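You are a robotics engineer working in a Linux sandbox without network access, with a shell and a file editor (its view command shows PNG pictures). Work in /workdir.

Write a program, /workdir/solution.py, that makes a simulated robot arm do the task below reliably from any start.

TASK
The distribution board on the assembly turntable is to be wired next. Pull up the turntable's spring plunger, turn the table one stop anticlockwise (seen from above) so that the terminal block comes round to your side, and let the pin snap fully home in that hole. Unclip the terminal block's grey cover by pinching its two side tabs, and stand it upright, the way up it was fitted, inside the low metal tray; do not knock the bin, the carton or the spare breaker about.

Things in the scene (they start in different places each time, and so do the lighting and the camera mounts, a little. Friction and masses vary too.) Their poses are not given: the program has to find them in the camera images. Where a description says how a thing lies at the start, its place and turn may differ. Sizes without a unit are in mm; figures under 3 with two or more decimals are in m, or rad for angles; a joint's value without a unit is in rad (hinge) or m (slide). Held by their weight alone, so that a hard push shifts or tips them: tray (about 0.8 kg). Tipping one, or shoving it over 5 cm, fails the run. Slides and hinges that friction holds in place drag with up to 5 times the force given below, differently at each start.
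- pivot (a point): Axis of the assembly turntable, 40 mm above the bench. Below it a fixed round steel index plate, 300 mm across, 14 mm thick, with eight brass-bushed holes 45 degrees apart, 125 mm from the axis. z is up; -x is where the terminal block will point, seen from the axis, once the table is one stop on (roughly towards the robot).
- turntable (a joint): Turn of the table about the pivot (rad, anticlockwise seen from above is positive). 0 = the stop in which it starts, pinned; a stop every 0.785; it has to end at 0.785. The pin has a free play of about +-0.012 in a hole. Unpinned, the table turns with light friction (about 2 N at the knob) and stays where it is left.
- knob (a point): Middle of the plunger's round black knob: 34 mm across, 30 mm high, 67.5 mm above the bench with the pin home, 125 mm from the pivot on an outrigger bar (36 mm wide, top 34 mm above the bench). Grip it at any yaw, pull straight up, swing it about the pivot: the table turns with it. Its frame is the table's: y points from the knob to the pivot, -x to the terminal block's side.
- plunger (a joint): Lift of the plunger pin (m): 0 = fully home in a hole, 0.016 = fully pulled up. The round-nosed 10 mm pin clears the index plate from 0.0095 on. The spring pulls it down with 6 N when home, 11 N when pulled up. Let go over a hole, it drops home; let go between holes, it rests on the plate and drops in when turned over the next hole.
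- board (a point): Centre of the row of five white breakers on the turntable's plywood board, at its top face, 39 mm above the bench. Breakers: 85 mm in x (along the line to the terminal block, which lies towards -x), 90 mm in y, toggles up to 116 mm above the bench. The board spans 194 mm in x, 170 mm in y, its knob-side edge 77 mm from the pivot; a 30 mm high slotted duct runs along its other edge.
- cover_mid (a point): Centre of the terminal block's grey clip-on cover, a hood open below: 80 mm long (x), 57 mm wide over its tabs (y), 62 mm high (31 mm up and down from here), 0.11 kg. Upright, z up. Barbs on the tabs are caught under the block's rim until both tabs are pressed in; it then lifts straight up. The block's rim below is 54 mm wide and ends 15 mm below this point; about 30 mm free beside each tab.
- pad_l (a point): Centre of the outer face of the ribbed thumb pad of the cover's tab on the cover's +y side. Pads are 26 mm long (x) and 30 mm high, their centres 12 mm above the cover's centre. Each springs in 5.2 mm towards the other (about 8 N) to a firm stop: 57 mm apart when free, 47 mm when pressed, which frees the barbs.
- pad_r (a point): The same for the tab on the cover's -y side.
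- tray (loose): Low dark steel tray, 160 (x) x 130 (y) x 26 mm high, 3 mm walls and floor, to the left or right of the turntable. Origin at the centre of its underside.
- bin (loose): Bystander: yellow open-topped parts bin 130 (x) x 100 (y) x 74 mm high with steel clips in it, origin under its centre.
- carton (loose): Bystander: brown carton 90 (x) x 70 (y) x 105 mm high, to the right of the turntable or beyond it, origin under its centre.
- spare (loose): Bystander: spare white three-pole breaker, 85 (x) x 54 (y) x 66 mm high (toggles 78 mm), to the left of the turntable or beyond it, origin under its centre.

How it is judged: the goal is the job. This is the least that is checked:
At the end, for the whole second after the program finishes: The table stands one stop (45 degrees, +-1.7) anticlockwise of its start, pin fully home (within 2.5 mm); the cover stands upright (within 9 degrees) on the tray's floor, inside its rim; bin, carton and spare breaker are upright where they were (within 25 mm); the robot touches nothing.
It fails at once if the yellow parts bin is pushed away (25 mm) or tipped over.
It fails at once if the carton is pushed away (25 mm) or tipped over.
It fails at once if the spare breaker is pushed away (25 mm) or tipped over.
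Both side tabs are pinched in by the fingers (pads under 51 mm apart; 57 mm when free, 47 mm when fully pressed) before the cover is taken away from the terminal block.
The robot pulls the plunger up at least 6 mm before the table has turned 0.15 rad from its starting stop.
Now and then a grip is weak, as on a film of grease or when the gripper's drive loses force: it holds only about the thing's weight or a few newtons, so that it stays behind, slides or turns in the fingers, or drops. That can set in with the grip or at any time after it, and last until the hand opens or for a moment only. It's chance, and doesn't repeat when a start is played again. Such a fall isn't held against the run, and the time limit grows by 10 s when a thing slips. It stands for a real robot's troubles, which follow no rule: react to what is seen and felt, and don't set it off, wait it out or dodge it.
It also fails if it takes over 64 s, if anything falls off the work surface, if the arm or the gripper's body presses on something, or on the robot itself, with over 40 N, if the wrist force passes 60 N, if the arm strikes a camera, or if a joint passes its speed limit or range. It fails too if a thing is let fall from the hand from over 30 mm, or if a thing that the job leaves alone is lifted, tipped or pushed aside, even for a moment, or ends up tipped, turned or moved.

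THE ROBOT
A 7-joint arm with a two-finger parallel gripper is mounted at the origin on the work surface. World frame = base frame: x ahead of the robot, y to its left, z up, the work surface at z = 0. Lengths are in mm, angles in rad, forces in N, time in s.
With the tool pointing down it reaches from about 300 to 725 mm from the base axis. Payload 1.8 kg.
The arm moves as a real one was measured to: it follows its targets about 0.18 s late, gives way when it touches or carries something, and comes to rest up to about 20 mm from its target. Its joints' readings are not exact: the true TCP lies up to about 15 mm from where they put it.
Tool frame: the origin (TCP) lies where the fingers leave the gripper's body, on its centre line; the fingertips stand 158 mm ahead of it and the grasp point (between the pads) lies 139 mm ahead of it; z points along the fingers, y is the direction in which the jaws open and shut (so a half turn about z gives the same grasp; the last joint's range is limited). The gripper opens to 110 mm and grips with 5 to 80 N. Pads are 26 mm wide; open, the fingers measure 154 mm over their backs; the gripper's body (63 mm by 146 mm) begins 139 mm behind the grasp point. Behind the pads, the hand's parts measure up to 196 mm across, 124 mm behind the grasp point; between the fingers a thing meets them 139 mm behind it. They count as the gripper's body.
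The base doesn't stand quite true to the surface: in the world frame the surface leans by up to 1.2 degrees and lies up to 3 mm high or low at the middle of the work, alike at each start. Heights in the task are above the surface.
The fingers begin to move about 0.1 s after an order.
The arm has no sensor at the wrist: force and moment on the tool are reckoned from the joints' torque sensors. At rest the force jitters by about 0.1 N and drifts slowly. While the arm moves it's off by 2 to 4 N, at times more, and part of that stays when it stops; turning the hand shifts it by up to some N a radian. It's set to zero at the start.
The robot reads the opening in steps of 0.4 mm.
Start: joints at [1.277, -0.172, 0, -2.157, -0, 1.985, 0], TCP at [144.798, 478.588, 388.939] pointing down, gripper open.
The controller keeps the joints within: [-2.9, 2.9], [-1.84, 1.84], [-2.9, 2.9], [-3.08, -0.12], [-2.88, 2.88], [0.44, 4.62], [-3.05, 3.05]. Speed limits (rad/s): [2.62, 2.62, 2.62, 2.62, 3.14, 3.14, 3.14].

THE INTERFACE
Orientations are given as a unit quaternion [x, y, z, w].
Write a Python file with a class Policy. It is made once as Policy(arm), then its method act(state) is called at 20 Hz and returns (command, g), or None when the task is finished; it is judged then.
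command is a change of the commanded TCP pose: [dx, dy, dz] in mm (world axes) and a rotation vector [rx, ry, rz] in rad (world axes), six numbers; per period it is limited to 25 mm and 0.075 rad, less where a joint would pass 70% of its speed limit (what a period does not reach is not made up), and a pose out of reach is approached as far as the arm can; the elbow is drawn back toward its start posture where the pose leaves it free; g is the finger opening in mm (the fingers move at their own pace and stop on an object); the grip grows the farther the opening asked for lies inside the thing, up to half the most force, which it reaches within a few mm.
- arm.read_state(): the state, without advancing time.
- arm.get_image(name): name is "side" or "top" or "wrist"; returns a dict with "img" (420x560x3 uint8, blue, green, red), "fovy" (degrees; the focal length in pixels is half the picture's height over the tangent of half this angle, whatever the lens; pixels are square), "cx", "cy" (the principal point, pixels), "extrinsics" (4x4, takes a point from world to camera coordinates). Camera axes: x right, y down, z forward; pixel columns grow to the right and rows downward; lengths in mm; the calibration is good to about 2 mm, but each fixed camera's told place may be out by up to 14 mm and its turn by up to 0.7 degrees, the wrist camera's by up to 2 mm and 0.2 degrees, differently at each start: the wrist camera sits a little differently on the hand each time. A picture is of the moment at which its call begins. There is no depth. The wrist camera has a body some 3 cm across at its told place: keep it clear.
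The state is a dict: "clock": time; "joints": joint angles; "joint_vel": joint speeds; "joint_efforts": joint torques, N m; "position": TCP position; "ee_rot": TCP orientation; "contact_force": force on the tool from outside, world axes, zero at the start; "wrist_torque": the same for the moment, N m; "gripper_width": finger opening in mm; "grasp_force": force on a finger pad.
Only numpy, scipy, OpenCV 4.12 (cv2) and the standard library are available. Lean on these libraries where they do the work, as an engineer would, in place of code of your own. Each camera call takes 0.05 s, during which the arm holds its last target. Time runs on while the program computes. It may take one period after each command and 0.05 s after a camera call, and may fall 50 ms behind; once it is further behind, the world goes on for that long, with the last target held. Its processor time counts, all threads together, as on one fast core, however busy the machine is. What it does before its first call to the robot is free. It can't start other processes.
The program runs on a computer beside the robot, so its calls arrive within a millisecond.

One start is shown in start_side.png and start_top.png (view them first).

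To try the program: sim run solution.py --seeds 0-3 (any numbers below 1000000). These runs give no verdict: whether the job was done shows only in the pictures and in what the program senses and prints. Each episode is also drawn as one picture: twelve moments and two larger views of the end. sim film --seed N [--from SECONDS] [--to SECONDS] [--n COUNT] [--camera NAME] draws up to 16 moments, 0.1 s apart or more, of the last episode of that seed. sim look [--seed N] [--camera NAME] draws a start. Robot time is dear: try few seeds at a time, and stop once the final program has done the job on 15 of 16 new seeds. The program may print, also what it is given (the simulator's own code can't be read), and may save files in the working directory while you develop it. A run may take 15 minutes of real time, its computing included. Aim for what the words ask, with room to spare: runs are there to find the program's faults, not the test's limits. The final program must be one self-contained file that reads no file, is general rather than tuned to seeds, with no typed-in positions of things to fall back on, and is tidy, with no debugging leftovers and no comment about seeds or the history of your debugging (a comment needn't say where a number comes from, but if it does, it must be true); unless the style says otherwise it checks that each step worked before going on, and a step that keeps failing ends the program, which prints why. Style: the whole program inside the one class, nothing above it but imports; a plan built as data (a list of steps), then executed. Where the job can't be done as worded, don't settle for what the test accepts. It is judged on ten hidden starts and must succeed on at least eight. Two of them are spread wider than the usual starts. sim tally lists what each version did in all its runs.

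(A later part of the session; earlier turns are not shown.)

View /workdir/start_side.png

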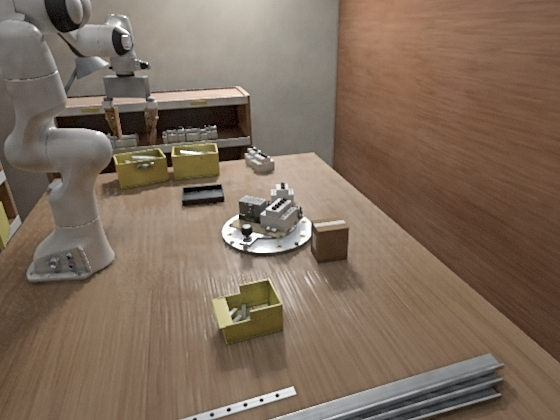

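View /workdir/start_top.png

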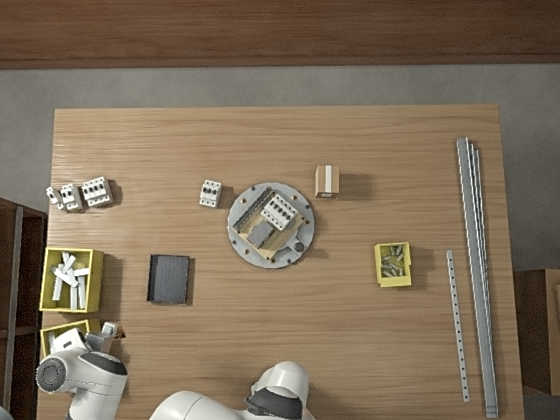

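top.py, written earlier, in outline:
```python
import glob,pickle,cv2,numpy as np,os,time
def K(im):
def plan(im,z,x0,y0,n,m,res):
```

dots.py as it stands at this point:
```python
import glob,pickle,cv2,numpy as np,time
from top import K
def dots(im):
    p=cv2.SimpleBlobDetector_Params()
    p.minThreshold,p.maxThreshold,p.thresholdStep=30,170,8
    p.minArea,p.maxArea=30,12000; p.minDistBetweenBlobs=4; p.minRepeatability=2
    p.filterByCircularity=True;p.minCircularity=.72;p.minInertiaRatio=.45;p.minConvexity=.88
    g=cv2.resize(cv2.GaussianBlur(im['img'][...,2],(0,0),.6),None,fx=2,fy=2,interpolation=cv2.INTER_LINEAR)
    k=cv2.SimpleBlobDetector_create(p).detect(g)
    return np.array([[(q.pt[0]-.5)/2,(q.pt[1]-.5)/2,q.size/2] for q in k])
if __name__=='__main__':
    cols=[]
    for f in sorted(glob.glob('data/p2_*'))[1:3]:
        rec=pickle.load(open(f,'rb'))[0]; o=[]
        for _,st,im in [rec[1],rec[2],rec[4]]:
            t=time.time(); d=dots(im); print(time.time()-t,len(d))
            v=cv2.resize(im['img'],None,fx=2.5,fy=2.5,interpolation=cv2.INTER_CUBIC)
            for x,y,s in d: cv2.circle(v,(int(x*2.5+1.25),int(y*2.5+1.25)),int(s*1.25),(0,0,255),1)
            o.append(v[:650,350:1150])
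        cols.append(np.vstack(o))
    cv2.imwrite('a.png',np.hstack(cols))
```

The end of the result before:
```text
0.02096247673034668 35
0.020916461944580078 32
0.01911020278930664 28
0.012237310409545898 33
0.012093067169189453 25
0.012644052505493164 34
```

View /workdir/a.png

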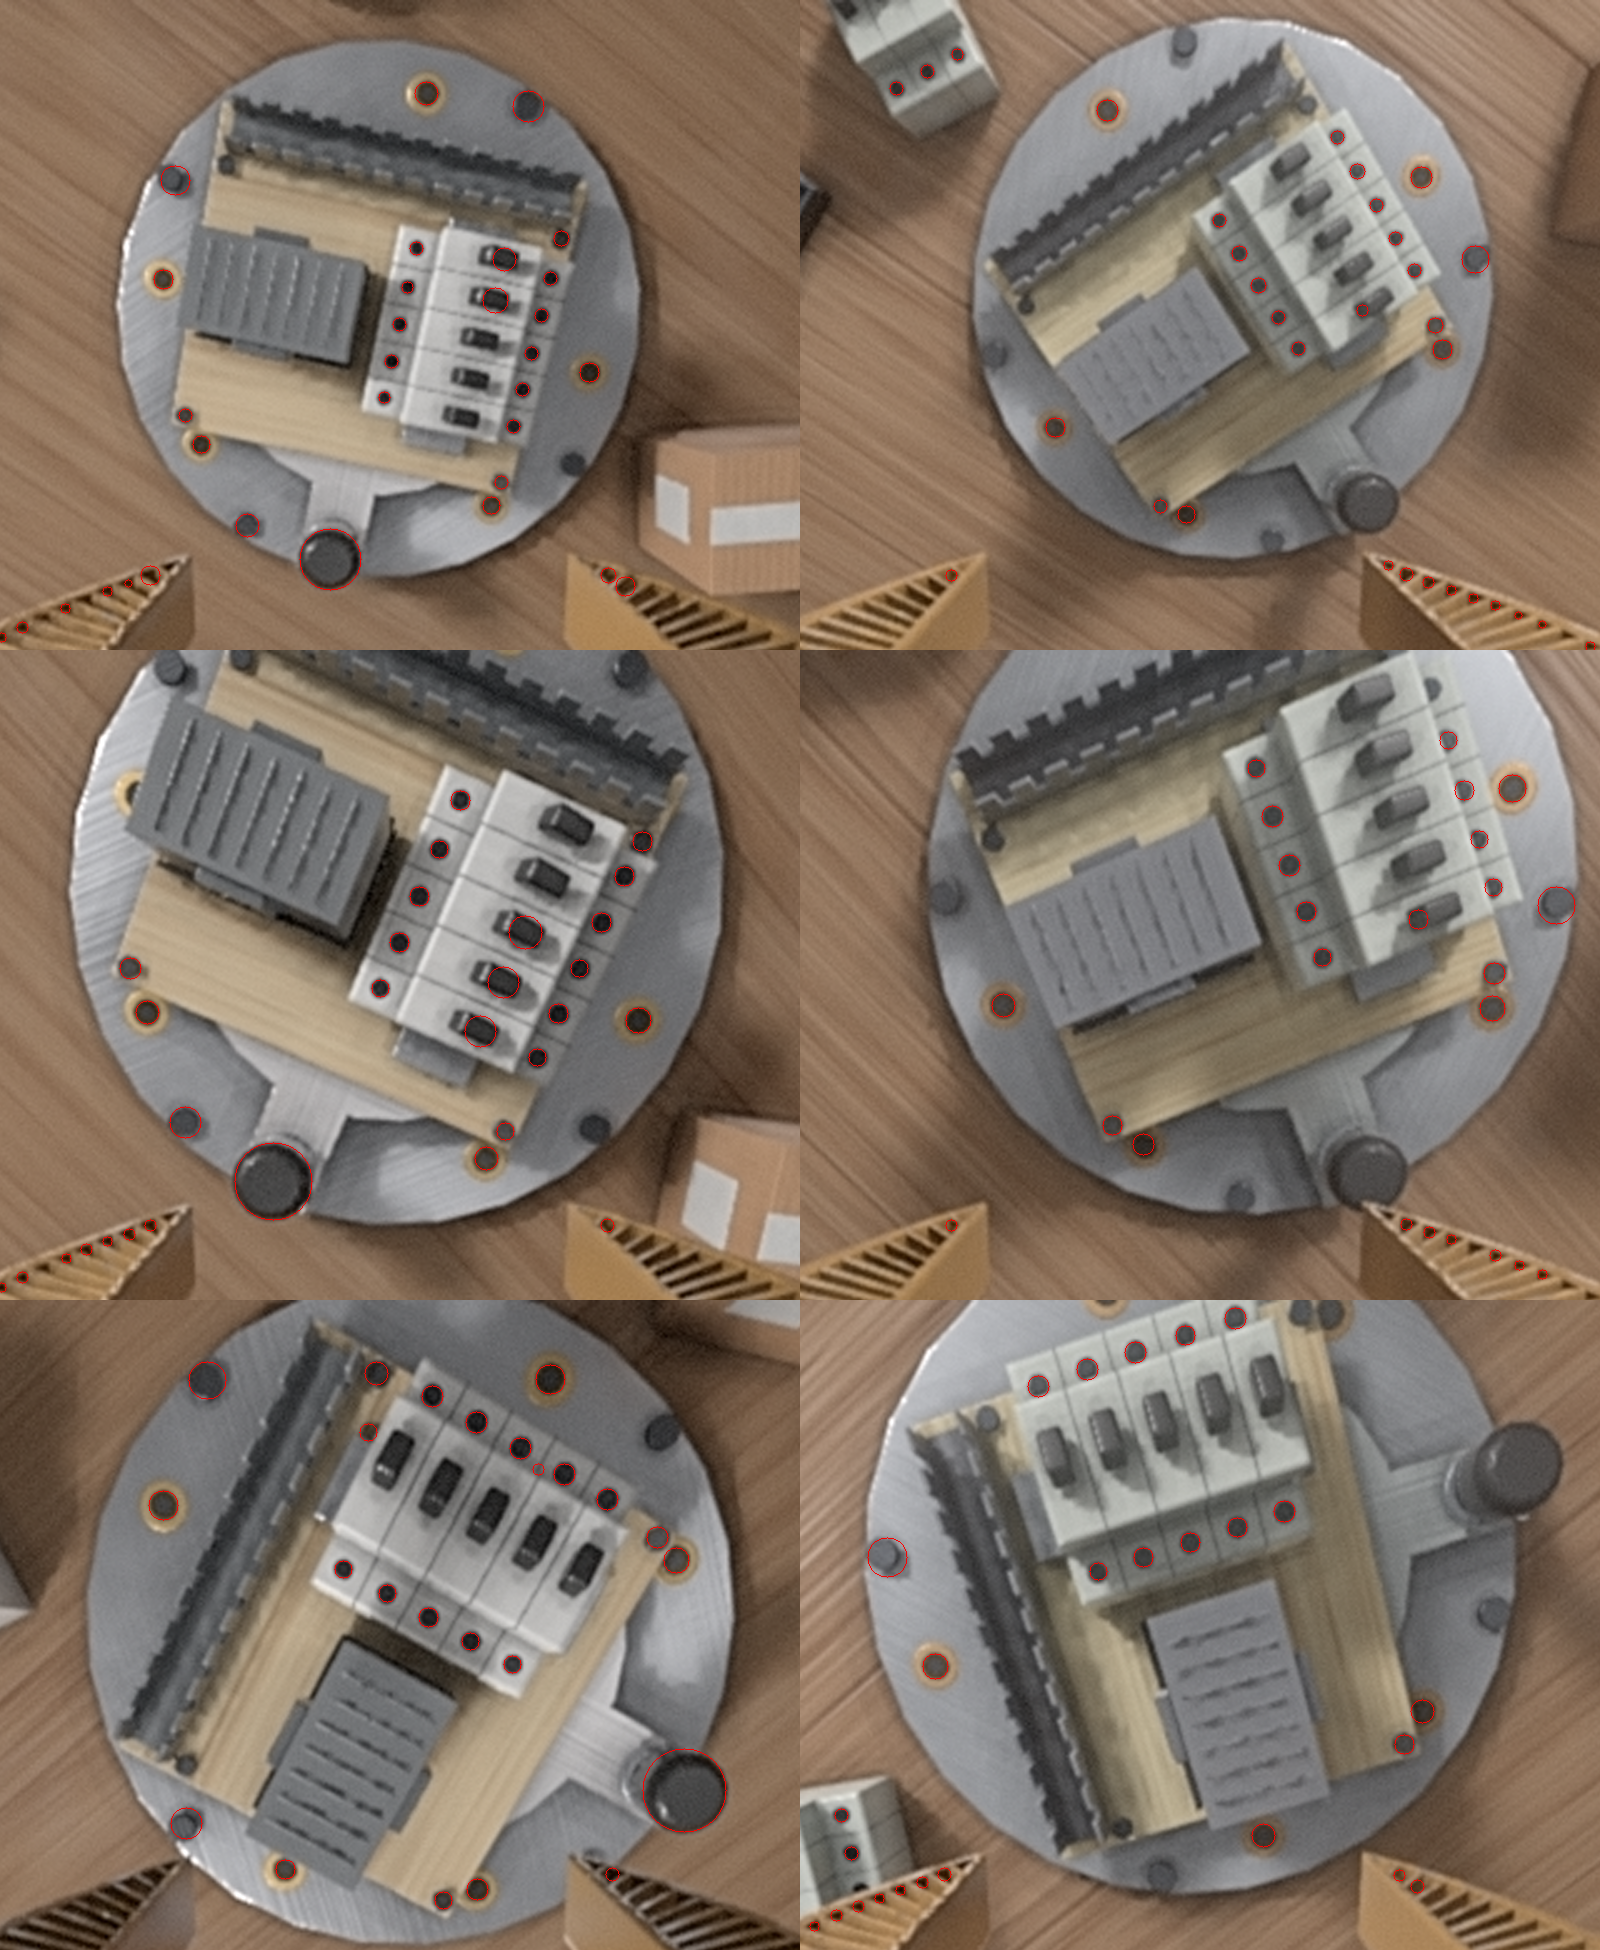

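```bash
cd /workdir; cat > ba.py <<'E'
import glob,pickle,cv2,numpy as np,time
from top import K,coarse
from dots import dots
from scipy.spatial.transform import Rotation as R
from scipy.spatial import cKDTree
from scipy.optimize import least_squares
np.set_printoptions(precision=3,suppress=True,linewidth=160)
def model(m):
    x1,x2,y0,pit,z,bx1,bx2,by1,by2,bz,zh=m[:11]
    S=[[x,y0+pit*i,z] for x in (x1,x2) for i in range(-2,3)]
    B=[[x,y,bz] for x in (bx1,bx2) for y in (by1,by2)]
    return np.array(S+B),np.array([[125*np.cos(a),125*np.sin(a),14] for a in np.arange(8)*np.pi/4])
def proj(im,P,k1=0):
    E=im['extrinsics']; c=P@E[:3,:3].T+E[:3,3]; n=c[...,:2]/c[...,2:]; n=n*(1+k1*(n**2).sum(-1,keepdims=True)); k=K(im)
    return n*k[0,0]+k[:2,2]
def world(m,p):
    T,H=model(m); t=R.from_rotvec([p[4],p[5],0])
    return np.vstack([(t*R.from_euler('z',p[3]+p[6])).apply(T),(t*R.from_euler('z',p[3])).apply(H)])+p[:3]
m=np.array([12,79,0,18,83,-90,90,-70,60,41,14,0.])
V=[]
for f in sorted(glob.glob('data/p2_*')):
    rec=pickle.load(open(f,'rb'))[0]; piv=coarse(rec[0][2])[0]
    for _,st,im in rec[1:]:
        d=dots(im)[:,:2]; tr=cKDTree(d); best=(1e9,)
        G=np.array([[x,y,0] for x in range(-45,46,3) for y in range(-45,46,3)])
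        for a in np.arange(-1.5,0,.03):
            P=world(m,np.r_[piv,0,a,0,0,0]); e=np.minimum(tr.query(proj(im,P[None]+G[:,None]))[0],6).sum(1)
            if e.min()<best[0]: best=(e.min(),np.r_[np.r_[piv,0]+G[e.argmin()],a,0,0,0])
        V.append([f,im,d,best[1]])
for gate in (6,4,2.5,1.5):
    M=[]
    for f,im,d,p in V:
        e,j=cKDTree(d).query(proj(im,world(m,p),m[11])); M.append((e<gate,d[j]))
    def res(x):
        o=[]
        for i,(f,im,d,p) in enumerate(V):
            p=x[12+7*i:19+7*i]; ok,q=M[i]
            o+=[(proj(im,world(x,p),x[11])-q)[ok].ravel(),p[4:7]*[10,10,30],[p[2]*.02]]
        return np.concatenate(o+[[x[10]-14]])
    s=least_squares(res,np.r_[m,np.concatenate([v[3] for v in V])],loss='soft_l1',f_scale=.5,x_scale='jac',max_nfev=30)
    m=s.x[:12]
    for i,v in enumerate(V): v[3]=s.x[12+7*i:19+7*i]
    print(m,np.sqrt(np.mean(s.fun**2)))
for (f,im,d,p),(ok,q) in zip(V,M): print(f[-10:],p,ok[:10].sum(),ok[10:14].sum(),ok[14:].sum(),np.sqrt(np.mean((proj(im,world(m,p),m[11])-q)[ok]**2)).round(2))
pickle.dump((m,V),open('data/ba.pkl','wb'))
E
python3 ba.py
```

```text
[  9.14   74.588  -0.303  17.853  87.217 -95.206  84.978 -70.355  62.824  39.888  14.      0.003] 0.20267286352873712
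[  9.228  74.703  -0.205  17.862  86.989 -95.245  85.039 -70.323  62.903  39.649  14.      0.002] 0.20289899855337215
[  9.228  74.703  -0.205  17.862  86.989 -95.245  85.039 -70.323  62.903  39.649  14.      0.002] 0.20289898256461078
[  9.228  74.729  -0.227  17.871  86.9   -95.308  85.092 -70.357  62.821  39.347  14.      0.001] 0.18567331700643314
646f8a.pkl [536.448  -6.476   0.538  -0.956  -0.012  -0.016   0.002] 10 3 5 0.15
646f8a.pkl [534.995  -3.773   1.376  -0.952  -0.01   -0.021   0.001] 10 3 4 0.22
646f8a.pkl [534.105  -3.083   0.438  -0.951  -0.004  -0.025   0.001] 3 2 3 0.21
646f8a.pkl [534.811  -4.681   2.936  -0.952  -0.014  -0.015   0.   ] 10 3 5 0.15
646f8a.pkl [535.423  -2.339   3.125  -0.947  -0.004  -0.022   0.001] 2 1 2 0.04
c62055.pkl [638.459 -17.267   3.893  -1.181  -0.015  -0.016   0.001] 10 3 5 0.13
c62055.pkl [637.989 -15.468   3.372  -1.179  -0.015  -0.018   0.001] 10 3 3 0.15
c62055.pkl [637.304 -14.663   1.87   -1.177  -0.01   -0.022   0.003] 6 2 3 0.19
c62055.pkl [638.846 -12.57    5.904  -1.179  -0.016  -0.019   0.002] 10 3 5 0.13
c62055.pkl [639.621 -10.438   2.937  -1.177   0.006  -0.018   0.003] 2 1 2 0.13
c6cebc.pkl [496.962  91.721   2.253  -0.391  -0.015  -0.014  -0.002] 10 2 5 0.19
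c6cebc.pkl [495.255  93.13    2.892  -0.388  -0.011  -0.018  -0.   ] 9 2 4 0.37
c6cebc.pkl [494.38   93.191   1.302  -0.387  -0.012  -0.02   -0.005] 1 1 3 0.18
c6cebc.pkl [497.679  95.629   3.682  -0.384  -0.013  -0.016  -0.003] 10 1 3 0.15
c6cebc.pkl [497.985  97.848   3.466  -0.385   0.001  -0.     -0.   ] 0 0 2 0.0
d53013.pkl [619.643  -4.242   3.071  -0.702  -0.016  -0.011   0.003] 10 3 4 0.17
d53013.pkl [618.914  -2.243   2.824  -0.698  -0.016  -0.013   0.001] 10 2 4 0.2
d53013.pkl [618.441  -0.96    1.096  -0.694  -0.009  -0.021   0.004] 1 1 3 0.22
d53013.pkl [620.166  -0.623   5.552  -0.699  -0.015  -0.013   0.001] 10 3 5 0.27
d53013.pkl [621.59    0.899   6.952  -0.695  -0.019  -0.029  -0.004] 5 0 3 0.18
```

```bash
cd /workdir; sed -i 's/\[\[x\[10\]-14\]\]/[[x[10]-14,100*(x[3]-18),100*x[11],10*x[2]]]/' ba.py; python3 ba.py | head -5; cat > rect.py <<'E'
import pickle,cv2,numpy as np,sys
from top import K
from scipy.spatial.transform import Rotation as R
m,V=pickle.load(open('data/ba.pkl','rb'))
z=float(sys.argv[1]); o=[]
for i in (1,3,6,8,11,13,16,18,2,7,12,17):
    f,im,d,p=V[i]; T=np.eye(4); T[:3,:3]=(R.from_rotvec([p[4],p[5],0])*R.from_euler('z',p[3]+p[6])).as_matrix(); T[:3,3]=p[:3]
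    A=np.array([[.25,0,-115],[0,-.25,50],[0,0,z],[0,0,1]])
    if i%5==2: A=np.array([[.25,0,-115],[0,0,-25],[0,-.25,125],[0,0,1]])
    v=cv2.warpPerspective(im['img'],K(im)@(im['extrinsics']@T)[:3]@A,(480,400),flags=cv2.INTER_CUBIC|cv2.WARP_INVERSE_MAP)
    for x in range(-110,1,10): cv2.line(v,((x+115)*4,0),((x+115)*4,8),(0,0,255))
    if i%5!=2: cv2.rectangle(v,((-95+115)*4,200-92),((-15+115)*4,200+92),(0,0,255))
    o.append(v)
cv2.imwrite('a.png',np.vstack([np.hstack(o[i:i+4]) for i in (0,4,8)]))
E
python3 rect.py 108
```

View /workdir/a.png

```text
[  9.396  75.309  -0.001  18.     84.95  -95.465  85.312 -70.445  63.126  38.814  14.      0.003] 0.20570692727577733
[  9.437  75.345  -0.     18.     84.906 -95.476  85.326 -70.44   63.149  38.692  14.      0.003] 0.20566287318000295
[  9.437  75.345  -0.     18.     84.906 -95.476  85.326 -70.44   63.149  38.692  14.      0.003] 0.20566287344087644
[  9.424  75.333  -0.001  18.     84.935 -95.53   85.357 -70.452  63.057  38.458  14.      0.002] 0.18763125148664042
646f8a.pkl [536.456  -6.47    0.237  -0.956  -0.012  -0.017   0.002] 10 3 5 0.16
```

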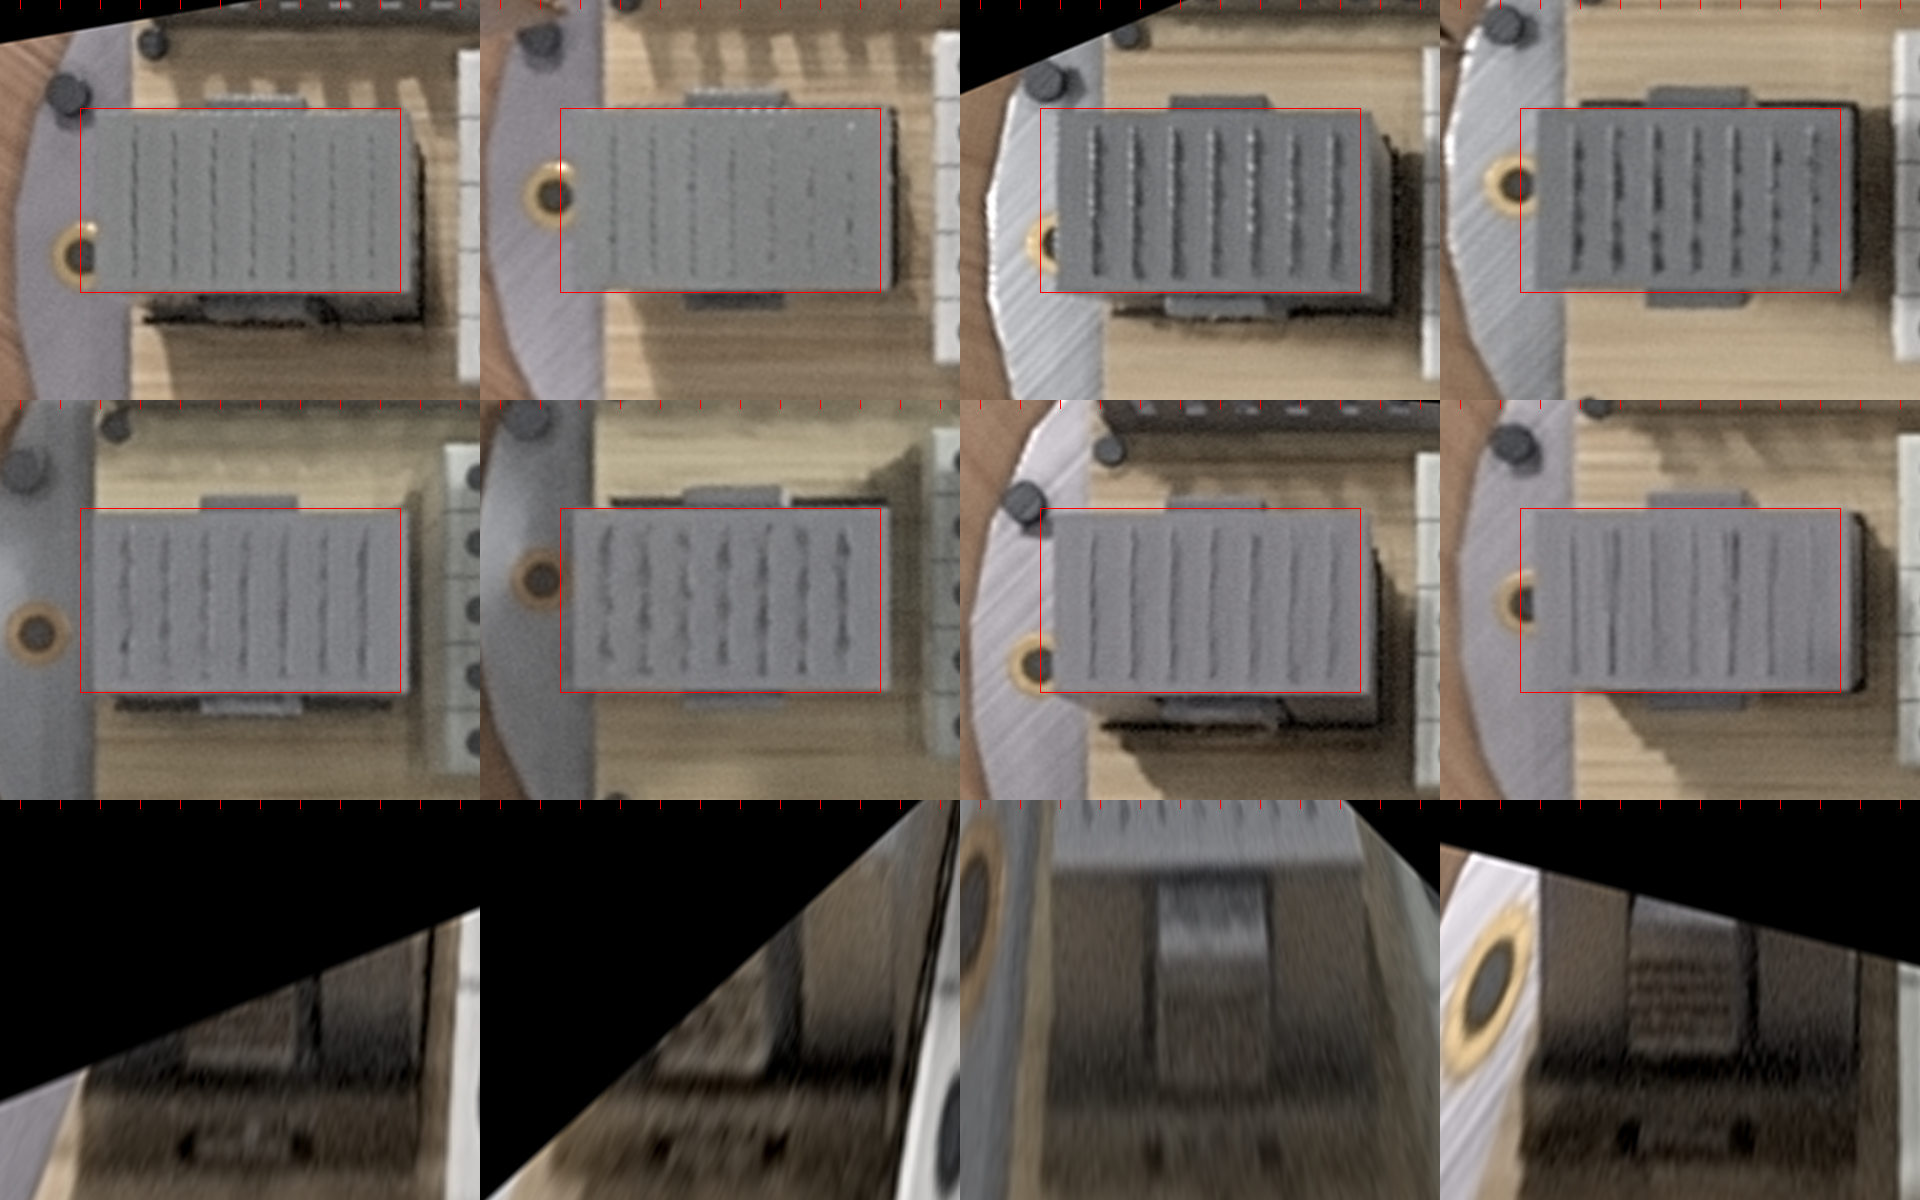

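```bash
cd /workdir; sed -i 's/(-95+115)\*4/(-92+115)*4/; s/(-15+115)\*4/(-12+115)*4/' rect.py; python3 rect.py 103; cp a.png b.png
cat > solution.py <<'E'
from collections import deque

import cv2
import numpy as np
from scipy.optimize import least_squares
from scipy.spatial import cKDTree
from scipy.spatial.transform import Rotation


class Policy:
    class Failed(Exception):
        """A step did not have the effect it should have."""

    DT = 0.05
    GRASP = np.array([0.0, 0.0, 139.0])
    UP = np.array([0.0, 0.0, 1.0])
    STOP = np.pi / 4
    KNOB = np.array([0.0, -125.0, 67.5])
    COVER = np.array([-52.0, 0.0, 72.0])
    SCREWS = np.array([[x, 18.0 * i, 85.0] for x in (9.4, 75.3) for i in range(-2, 3)]
                      + [[x, y, 39.0] for x in (-95.4, 85.3) for y in (-70.4, 63.0)])
    HOLES = np.array([[125 * np.cos(a), 125 * np.sin(a), 14.0] for a in np.arange(8) * np.pi / 4])

    def __init__(self, arm):
        self.arm = arm
        self.state = arm.read_state()
        self.goal, self.goal_rot = self.hand()
        self.sent, self.sent_rot = np.array(self.state["position"]), self.goal_rot
        self.trim, self.trim_rot = np.zeros(3), np.zeros(3)
        self.trim_axes = np.eye(3)
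        self.past = deque([(self.goal, self.goal_rot)] * 10, maxlen=10)
        self.forces = deque([np.zeros(3)] * 3, maxlen=3)
        self.opening = 110.0
        self.plan = [
            ("survey the bench", self.survey, 2),
            ("find the turntable", self.find_turntable, 3),
            ("turn the table one stop", self.index_table, 5),
            ("move the cover to the tray", self.move_cover, 4),
        ]
        self.runner = self.execute()

    def act(self, state):
        self.state = state
        self.forces.append(np.array(state["contact_force"]))
        return next(self.runner, None)

    def execute(self):
        for name, step, tries in self.plan:
            for attempt in range(tries):
                try:
                    yield from step()
                    break
                except self.Failed as why:
                    print(f"{self.state['clock']:.1f} s: could not {name}: {why}")
                    yield from self.back_off()
            else:
                print(f"Giving up: could not {name} in {tries} tries.")
                return
        print(f"Done in {self.state['clock']:.1f} s.")

    def require(self, condition, why):
        if not condition:
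            raise self.Failed(why)

    # ---- steps
    def survey(self):
        yield from self.wait(0.05)
        shot = self.arm.get_image("top")
        self.rough_pivot, self.rough_tray, self.tray_yaw = self.scan_bench(shot)

    def find_turntable(self):
        rot = self.down(0.7)
        yield from self.move(np.r_[self.rough_pivot, 270] - rot.apply([100, 0, 0]), rot, speed=450)
        yield from self.wait(0.5)
        self.table = self.search_turntable(self.arm.get_image("wrist"))
        self.tray = np.r_[self.rough_tray + self.table[:2] - self.rough_pivot, 0]
        self.tray[2] = self.bench_height(self.tray)

    def knob_pose(self, turn, rise):
        origin, rot = self.table_frame(self.table, turn)
        return origin + rot.apply(self.KNOB + rise * self.UP), rot * self.down(np.pi / 2)

    def look_at_knob(self):
        yield from self.move(*self.knob_pose(self.table[6], 85))
        yield from self.settle(3, 1.0)
        self.table = self.track_turntable(self.arm.get_image("wrist"))

    def index_table(self):
        self.opening = 70
        yield from self.look_at_knob()
        turn = self.table[6]
        yield from self.move(*self.knob_pose(turn, 0), speed=130)
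        yield from self.settle(1.0, 1.0)
        base = self.force()
        self.trim_axes = np.zeros((3, 3))
        yield from self.grip()
        self.require(30 < self.state["gripper_width"] < 38, "the knob is not between the fingers")
        start = self.hand()[0]
        for _ in range(50):
            self.goal = self.goal + self.UP * 1.0
            yield self.tick()
            if (base - self.force())[2] > 15: break
        yield from self.wait(0.4)
        lift = self.goal[2] - start[2]
        for s in self.profile(2.5):
            self.goal, self.goal_rot = self.knob_pose(turn + s * (self.STOP - turn), lift)
            yield self.tick()
        yield from self.wait(0.8)
        yield from self.move(*self.knob_pose(self.STOP, -3), speed=40)
        yield from self.wait(0.8)
        self.opening = 70
        yield from self.wait(0.5)
        self.trim_axes = np.eye(3)
        self.table[6] = self.STOP
        yield from self.look_at_knob()
        self.require(abs(self.table[6] - self.STOP) < 0.02, "the table is not at the stop")

    def cover_pose(self, rise):
        origin, rot = self.table_frame(self.table, self.table[6])
        return origin + rot.apply(self.COVER + (12 + rise) * self.UP), rot * self.down(0)

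    def move_cover(self):
        self.opening = 80
        yield from self.move(*self.cover_pose(85))
        yield from self.settle(3, 1.0)
        self.table = self.track_turntable(self.arm.get_image("wrist"))
        yield from self.move(*self.cover_pose(0), speed=130)
        yield from self.settle(1.0, 1.0)
        self.arm.get_image("wrist")
        self.trim_axes = np.zeros((3, 3))
        yield from self.grip()
        self.arm.get_image("wrist")
        self.require(44 < self.state["gripper_width"] < 50, "the tabs are not pinched")
        yield from self.move(*self.cover_pose(80), speed=80)
        self.trim_axes = np.eye(3)
        self.arm.get_image("wrist")
        rot = self.lean() * self.down(self.tray_yaw)
        yield from self.move(self.tray + 160 * self.UP, rot)
        self.arm.get_image("wrist")
        yield from self.move(self.tray + 65 * self.UP, rot, speed=150)
        yield from self.wait(0.4)
        self.arm.get_image("wrist")
        base = self.force()
        for _ in range(50):
            self.goal = self.goal - self.UP * 1.2
            yield self.tick()
            if (self.force() - base)[2] > 6: break
        self.trim_axes = np.zeros((3, 3))
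        self.arm.get_image("wrist")
        self.opening = 75
        yield from self.wait(0.6)
        yield from self.move(self.tray + 170 * self.UP, rot, speed=200)
        yield from self.wait(0.5)
        self.arm.get_image("wrist")
        self.arm.get_image("top")
        self.arm.get_image("side")

    def back_off(self):
        self.opening = max(self.opening, self.state["gripper_width"] + 25, 70)
        yield from self.wait(0.5)
        self.trim_axes = np.eye(3)
        yield from self.move(np.r_[self.goal[:2], max(self.goal[2], 170)], self.goal_rot)

    # ---- motion
    @staticmethod
    def down(yaw):
        return Rotation.from_euler("xz", [np.pi, yaw])

    def hand(self):
        rot = Rotation.from_quat(self.state["ee_rot"])
        return self.state["position"] + rot.apply(self.GRASP), rot

    def force(self):
        return np.mean(self.forces, axis=0)

    def tick(self):
        self.past.append((self.goal, self.goal_rot))
        here, rot = self.hand()
        due, due_rot = self.past[-5]
        travel = self.goal - self.past[0][0]
        spin = (self.goal_rot * self.past[0][1].inv()).as_rotvec()
        if np.linalg.norm(travel) < 70 and np.linalg.norm(spin) < 0.3:
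            miss, twist = due - here, (due_rot * rot.inv()).as_rotvec()
            miss -= travel * (travel @ miss) / (travel @ travel + 5.0 ** 2)
            twist -= spin * (spin @ twist) / (spin @ spin + 0.02 ** 2)
            self.trim = np.clip(self.trim + 0.13 * self.trim_axes @ miss, -25, 25)
            self.trim_rot = np.clip(self.trim_rot + 0.13 * twist, -0.08, 0.08)
        aim_rot = Rotation.from_rotvec(self.trim_rot) * self.goal_rot
        step = self.goal + self.trim - aim_rot.apply(self.GRASP) - self.sent
        turn = (aim_rot * self.sent_rot.inv()).as_rotvec()
        step /= max(1, np.linalg.norm(step) / 24)
        turn /= max(1, np.linalg.norm(turn) / 0.07)
        self.sent, self.sent_rot = self.sent + step, Rotation.from_rotvec(turn) * self.sent_rot
        return np.r_[step, turn], float(self.opening)

    def profile(self, seconds):
        count = max(2, int(np.ceil(seconds / self.DT)))
        return 0.5 - 0.5 * np.cos(np.pi * np.arange(1, count + 1) / count)

    def move(self, point, rot, speed=350):
        start, start_rot = self.goal, self.goal_rot
        turn = (rot * start_rot.inv()).as_rotvec()
        seconds = np.pi / 2 * max(np.linalg.norm(point - start) / speed, np.linalg.norm(turn) / 1.3)
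        for s in self.profile(seconds):
            self.goal = start + s * (point - start)
            self.goal_rot = Rotation.from_rotvec(s * turn) * start_rot
            yield self.tick()

    def wait(self, seconds):
        for _ in range(round(seconds / self.DT)):
            yield self.tick()

    def settle(self, tolerance, seconds):
        for _ in range(round(seconds / self.DT)):
            before = self.hand()[0]
            yield self.tick()
            here = self.hand()[0]
            if np.linalg.norm(here - self.goal) < tolerance and np.linalg.norm(here - before) < 0.4:
                return

    def grip(self):
        self.opening = 0
        widths = []
        for _ in range(30):
            yield self.tick()
            widths.append(self.state["gripper_width"])
            if len(widths) > 7 and np.ptp(widths[-4:]) < 0.5:
                return

    # ---- vision
    @staticmethod
    def camera_matrix(shot):
        focal = shot["img"].shape[0] / 2 / np.tan(np.radians(shot["fovy"]) / 2)
        lens = np.array([[focal, 0, shot["cx"]], [0, focal, shot["cy"]], [0, 0, 1]])
        return lens @ np.asarray(shot["extrinsics"])[:3]

    def project(self, shot, points):
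        matrix = self.camera_matrix(shot)
        pixels = points @ matrix[:, :3].T + matrix[:, 3]
        return pixels[..., :2] / pixels[..., 2:]

    def plan_view(self, shot, corner, cell, size):
        grid = np.array([[cell, 0, corner[0]], [0, cell, corner[1]], [0, 0, corner[2]], [0, 0, 1]])
        return cv2.warpPerspective(shot["img"], self.camera_matrix(shot) @ grid, size,
                                   flags=cv2.INTER_LINEAR | cv2.WARP_INVERSE_MAP,
                                   borderMode=cv2.BORDER_REPLICATE).astype(np.float32)

    @staticmethod
    def best_match(image, inside, outside):
        kernel = inside / inside.sum() - outside / outside.sum()
        _, score, _, cell = cv2.minMaxLoc(cv2.filter2D(image, -1, kernel))
        return score, cell

    def scan_bench(self, shot):
        corner, cell = np.array([200.0, -640.0, 14.0]), 4
        view = self.plan_view(shot, corner, cell, (180, 320))
        warmth = (view[..., 2] - view[..., 0]) / (view.sum(2) + 30)
        grey = np.clip(1.5 - 2 * warmth / np.median(warmth), 0, 1)
        y, x = np.mgrid[-45:46, -45:46] * cell
        radius = np.hypot(x, y)
        score, pivot = self.best_match(grey, (radius > 115) & (radius < 147), (radius > 155) & (radius < 175))
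        self.require(score > 0.5, "no index plate in view")
        light = view.mean(2)
        dark = grey * np.clip(3.2 - 2.2 * light / np.median(light), 0, 1)
        cv2.circle(dark, pivot, 155 // cell, 0, -1)
        matches = []
        for yaw in np.radians(np.arange(-90, 90, 6)):
            beyond = np.maximum(abs(x * np.cos(yaw) + y * np.sin(yaw)) - 80,
                                abs(y * np.cos(yaw) - x * np.sin(yaw)) - 65)
            matches.append((*self.best_match(dark, beyond < 0, (beyond > 0) & (beyond < 20)), yaw))
        score, tray, yaw = max(matches)
        self.require(score > 0.35, "no tray in view")
        return corner[:2] + cell * np.array(pivot), corner[:2] + cell * np.array(tray), yaw

    @staticmethod
    def dark_dots(shot):
        params = cv2.SimpleBlobDetector_Params()
        params.minThreshold, params.maxThreshold, params.thresholdStep = 22, 190, 8
        params.minArea, params.maxArea, params.minDistBetweenBlobs = 30, 1200, 4
        params.filterByCircularity, params.minCircularity = True, 0.72
        params.minInertiaRatio, params.minConvexity = 0.45, 0.88
        red = cv2.resize(cv2.GaussianBlur(shot["img"][..., 2], (0, 0), 0.6), None, fx=2, fy=2)
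        found = cv2.SimpleBlobDetector_create(params).detect(red)
        return (np.array([dot.pt for dot in found]).reshape(-1, 2) - 0.5) / 2

    @staticmethod
    def table_frame(table, turn):
        return table[:3], Rotation.from_rotvec([*table[3:5], 0]) * Rotation.from_euler("z", table[5] + turn)

    def lean(self):
        return Rotation.from_rotvec([*self.table[3:5], 0])

    def bench_height(self, point):
        normal = self.lean().apply(self.UP)
        return self.table[2] - normal[:2] @ (point[:2] - self.table[:2]) / normal[2]

    def landmarks(self, table):
        return table[:3] + np.vstack([self.table_frame(table, table[6])[1].apply(self.SCREWS),
                                      self.table_frame(table, 0)[1].apply(self.HOLES)])

    def fit_turntable(self, shot, guesses, reach, prior_weights):
        dots = self.dark_dots(shot)
        self.require(len(dots) >= 8, "too few landmarks in view")
        tree = cKDTree(dots)
        steps = np.arange(-reach, reach + 1, 4.0)
        shifts = np.array([[x, y, 0] for x in steps for y in steps])
        points = np.array([self.landmarks(guess) for guess in guesses])[:, None] + shifts[:, None]
        costs = np.minimum(tree.query(self.project(shot, points), distance_upper_bound=6)[0], 6).sum(2)
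        i, j = np.unravel_index(costs.argmin(), costs.shape)
        table = guesses[i] + np.r_[shifts[j], 0, 0, 0, 0]
        prior = guesses[i]
        for gate in (6, 3, 1.5):
            distance, nearest = tree.query(self.project(shot, self.landmarks(table)))
            seen = distance < gate

            def misfit(pose):
                error = self.project(shot, self.landmarks(pose)[seen]) - dots[nearest[seen]]
                return np.r_[error.ravel(), prior_weights * (pose - prior)]

            table = least_squares(misfit, table, loss="soft_l1", f_scale=0.5, max_nfev=8,
                                  x_scale=[1, 1, 1, 0.01, 0.01, 0.01, 0.01]).x
        count = len(self.SCREWS)
        self.note("fit", table, seen[:count].sum(), seen[count:].sum())
        self.require(seen[:count].sum() >= 7 and seen[count:].sum() >= 2, "the turntable is not recognised")
        return table

    def search_turntable(self, shot):
        guesses = [np.r_[self.rough_pivot, 0, 0, 0, yaw, 0] for yaw in np.arange(-1.9, 0.4, 0.05)]
        return self.fit_turntable(shot, guesses, 48, np.array([0, 0, 0.02, 10, 10, 0, 100]))

    def track_turntable(self, shot):
        guesses = [np.r_[self.table[:6], turn] for turn in np.arange(-0.1, 1.2, 0.03)]
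        return self.fit_turntable(shot, guesses, 12, np.array([0.02, 0.02, 0.05, 60, 60, 20, 0]))

    def note(self, *a):
        pass
E
cat > dbg_tail.py <<'E'

import pickle, hashlib
_P=Policy
class _Arm:
    def __init__(s,a): s.a=a; s.shots=[]
    def read_state(s): return s.a.read_state()
    def get_image(s,n):
        st=s.a.read_state(); im=s.a.get_image(n); s.shots.append((n,st,im)); return im
class Policy(_P):
    def __init__(s,arm):
        np.set_printoptions(precision=3,suppress=True,linewidth=150)
        super().__init__(_Arm(arm)); s.log=[]; s.notes=[]
    def note(s,*a):
        print('  %.1f'%s.state['clock'],*a); s.notes.append((s.state['clock'],a))
    def act(s,st):
        r=super().act(st)
        s.log.append(dict(st,goal=s.goal.copy(),here=s.hand()[0],trim=s.trim.copy(),g=s.opening,rerr=(s.goal_rot*s.hand()[1].inv()).as_rotvec()))
        if r is None or (st['clock']>62 and len(s.log)%100==0):
            k=hashlib.md5(s.arm.shots[0][2]['extrinsics'].tobytes()).hexdigest()[:6]
            pickle.dump(dict(log=s.log,shots=s.arm.shots,notes=s.notes,table=getattr(s,'table',None),tray=getattr(s,'tray',None)),open(f'data/run_{k}.pkl','wb')); print('key',k)
        return r
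E
cat > plot.py <<'E'
import sys,pickle,numpy as np,cv2
np.set_printoptions(precision=1,suppress=True,linewidth=200,floatmode='fixed')
d=pickle.load(open(f'data/run_{sys.argv[1]}.pkl','rb')); a,b=float(sys.argv[2]),float(sys.argv[3]); k=int(sys.argv[4]) if len(sys.argv)>4 else 2
f=lambda v:' '.join('%6.1f'%x for x in v)
for l in [l for l in d['log'] if a<=l['clock']<=b][::k]:
    print('%5.2f'%l['clock'],'at',f(l['here']),'| e',f(l['goal']-l['here']),'| tr',f(l['trim']),'| F',f(l['contact_force']),'| r',f(l['rerr']*1000),'| w %.1f %.1f'%(l['gripper_width'],l['grasp_force']))
E
cat > shots.py <<'E'
import sys,pickle,numpy as np,cv2
d=pickle.load(open(f'data/run_{sys.argv[1]}.pkl','rb')); a,b=(float(sys.argv[2]),float(sys.argv[3])) if len(sys.argv)>2 else (0,99)
o=[cv2.putText(im['img'].copy(),'%.1f'%st['clock'],(5,25),0,.8,(0,0,255),2) for n,st,im in d['shots'] if a<=st['clock']<=b]
if len(o)>16: o=[o[int(i)] for i in np.linspace(0,len(o)-1,16)]
o+=[o[0]*0]*(-len(o)%4)
cv2.imwrite('a.png',np.vstack([np.hstack(o[i:i+4]) for i in range(0,len(o),4)]))
E
cat solution.py dbg_tail.py > dbg.py; sim run dbg.py --seeds 3
```

View /workdir/b.png

```text
seed 3: ran (37.57 s, 0.17 s of it while the program computed)
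  peaks (forces smoothed over 0.04 s; joint_speed as a share of its limit): {'wrist_N': 17.87, 'joint_speed': 0.45}
  printed:
      3.0 fit [619.646  -4.255   2.211  -0.017  -0.012  -0.702   0.001] 13 5
      4.7 fit [618.901  -0.959   2.719  -0.018  -0.013  -0.697   0.001] 12 3
      17.7 fit [618.7    -1.779   2.416  -0.021  -0.01   -0.702   0.782] 12 3
      20.0 fit [619.486  -0.608   5.344  -0.02   -0.007  -0.702   0.781] 11 3
    21.8 s: could not move the cover to the tray: the tabs are not pinched
      23.7 fit [619.532  -0.904   5.59   -0.022  -0.008  -0.701   0.78 ] 11 3
    26.3 s: could not move the cover to the tray: the tabs are not pinched
      28.3 fit [619.552  -0.835   5.552  -0.022  -0.007  -0.701   0.782] 11 3
    30.9 s: could not move the cover to the tray: the tabs are not pinched
      32.9 fit [619.657  -0.897   5.542  -0.022  -0.009  -0.7     0.782] 10 3
    35.3 s: could not move the cover to the tray: the tabs are not pinched
    Giving up: could not move the cover to the tray in 4 tries.
    key d53013
seed 3 drawn, picture: /workdir/pics/film_31_3.png
1 run
```

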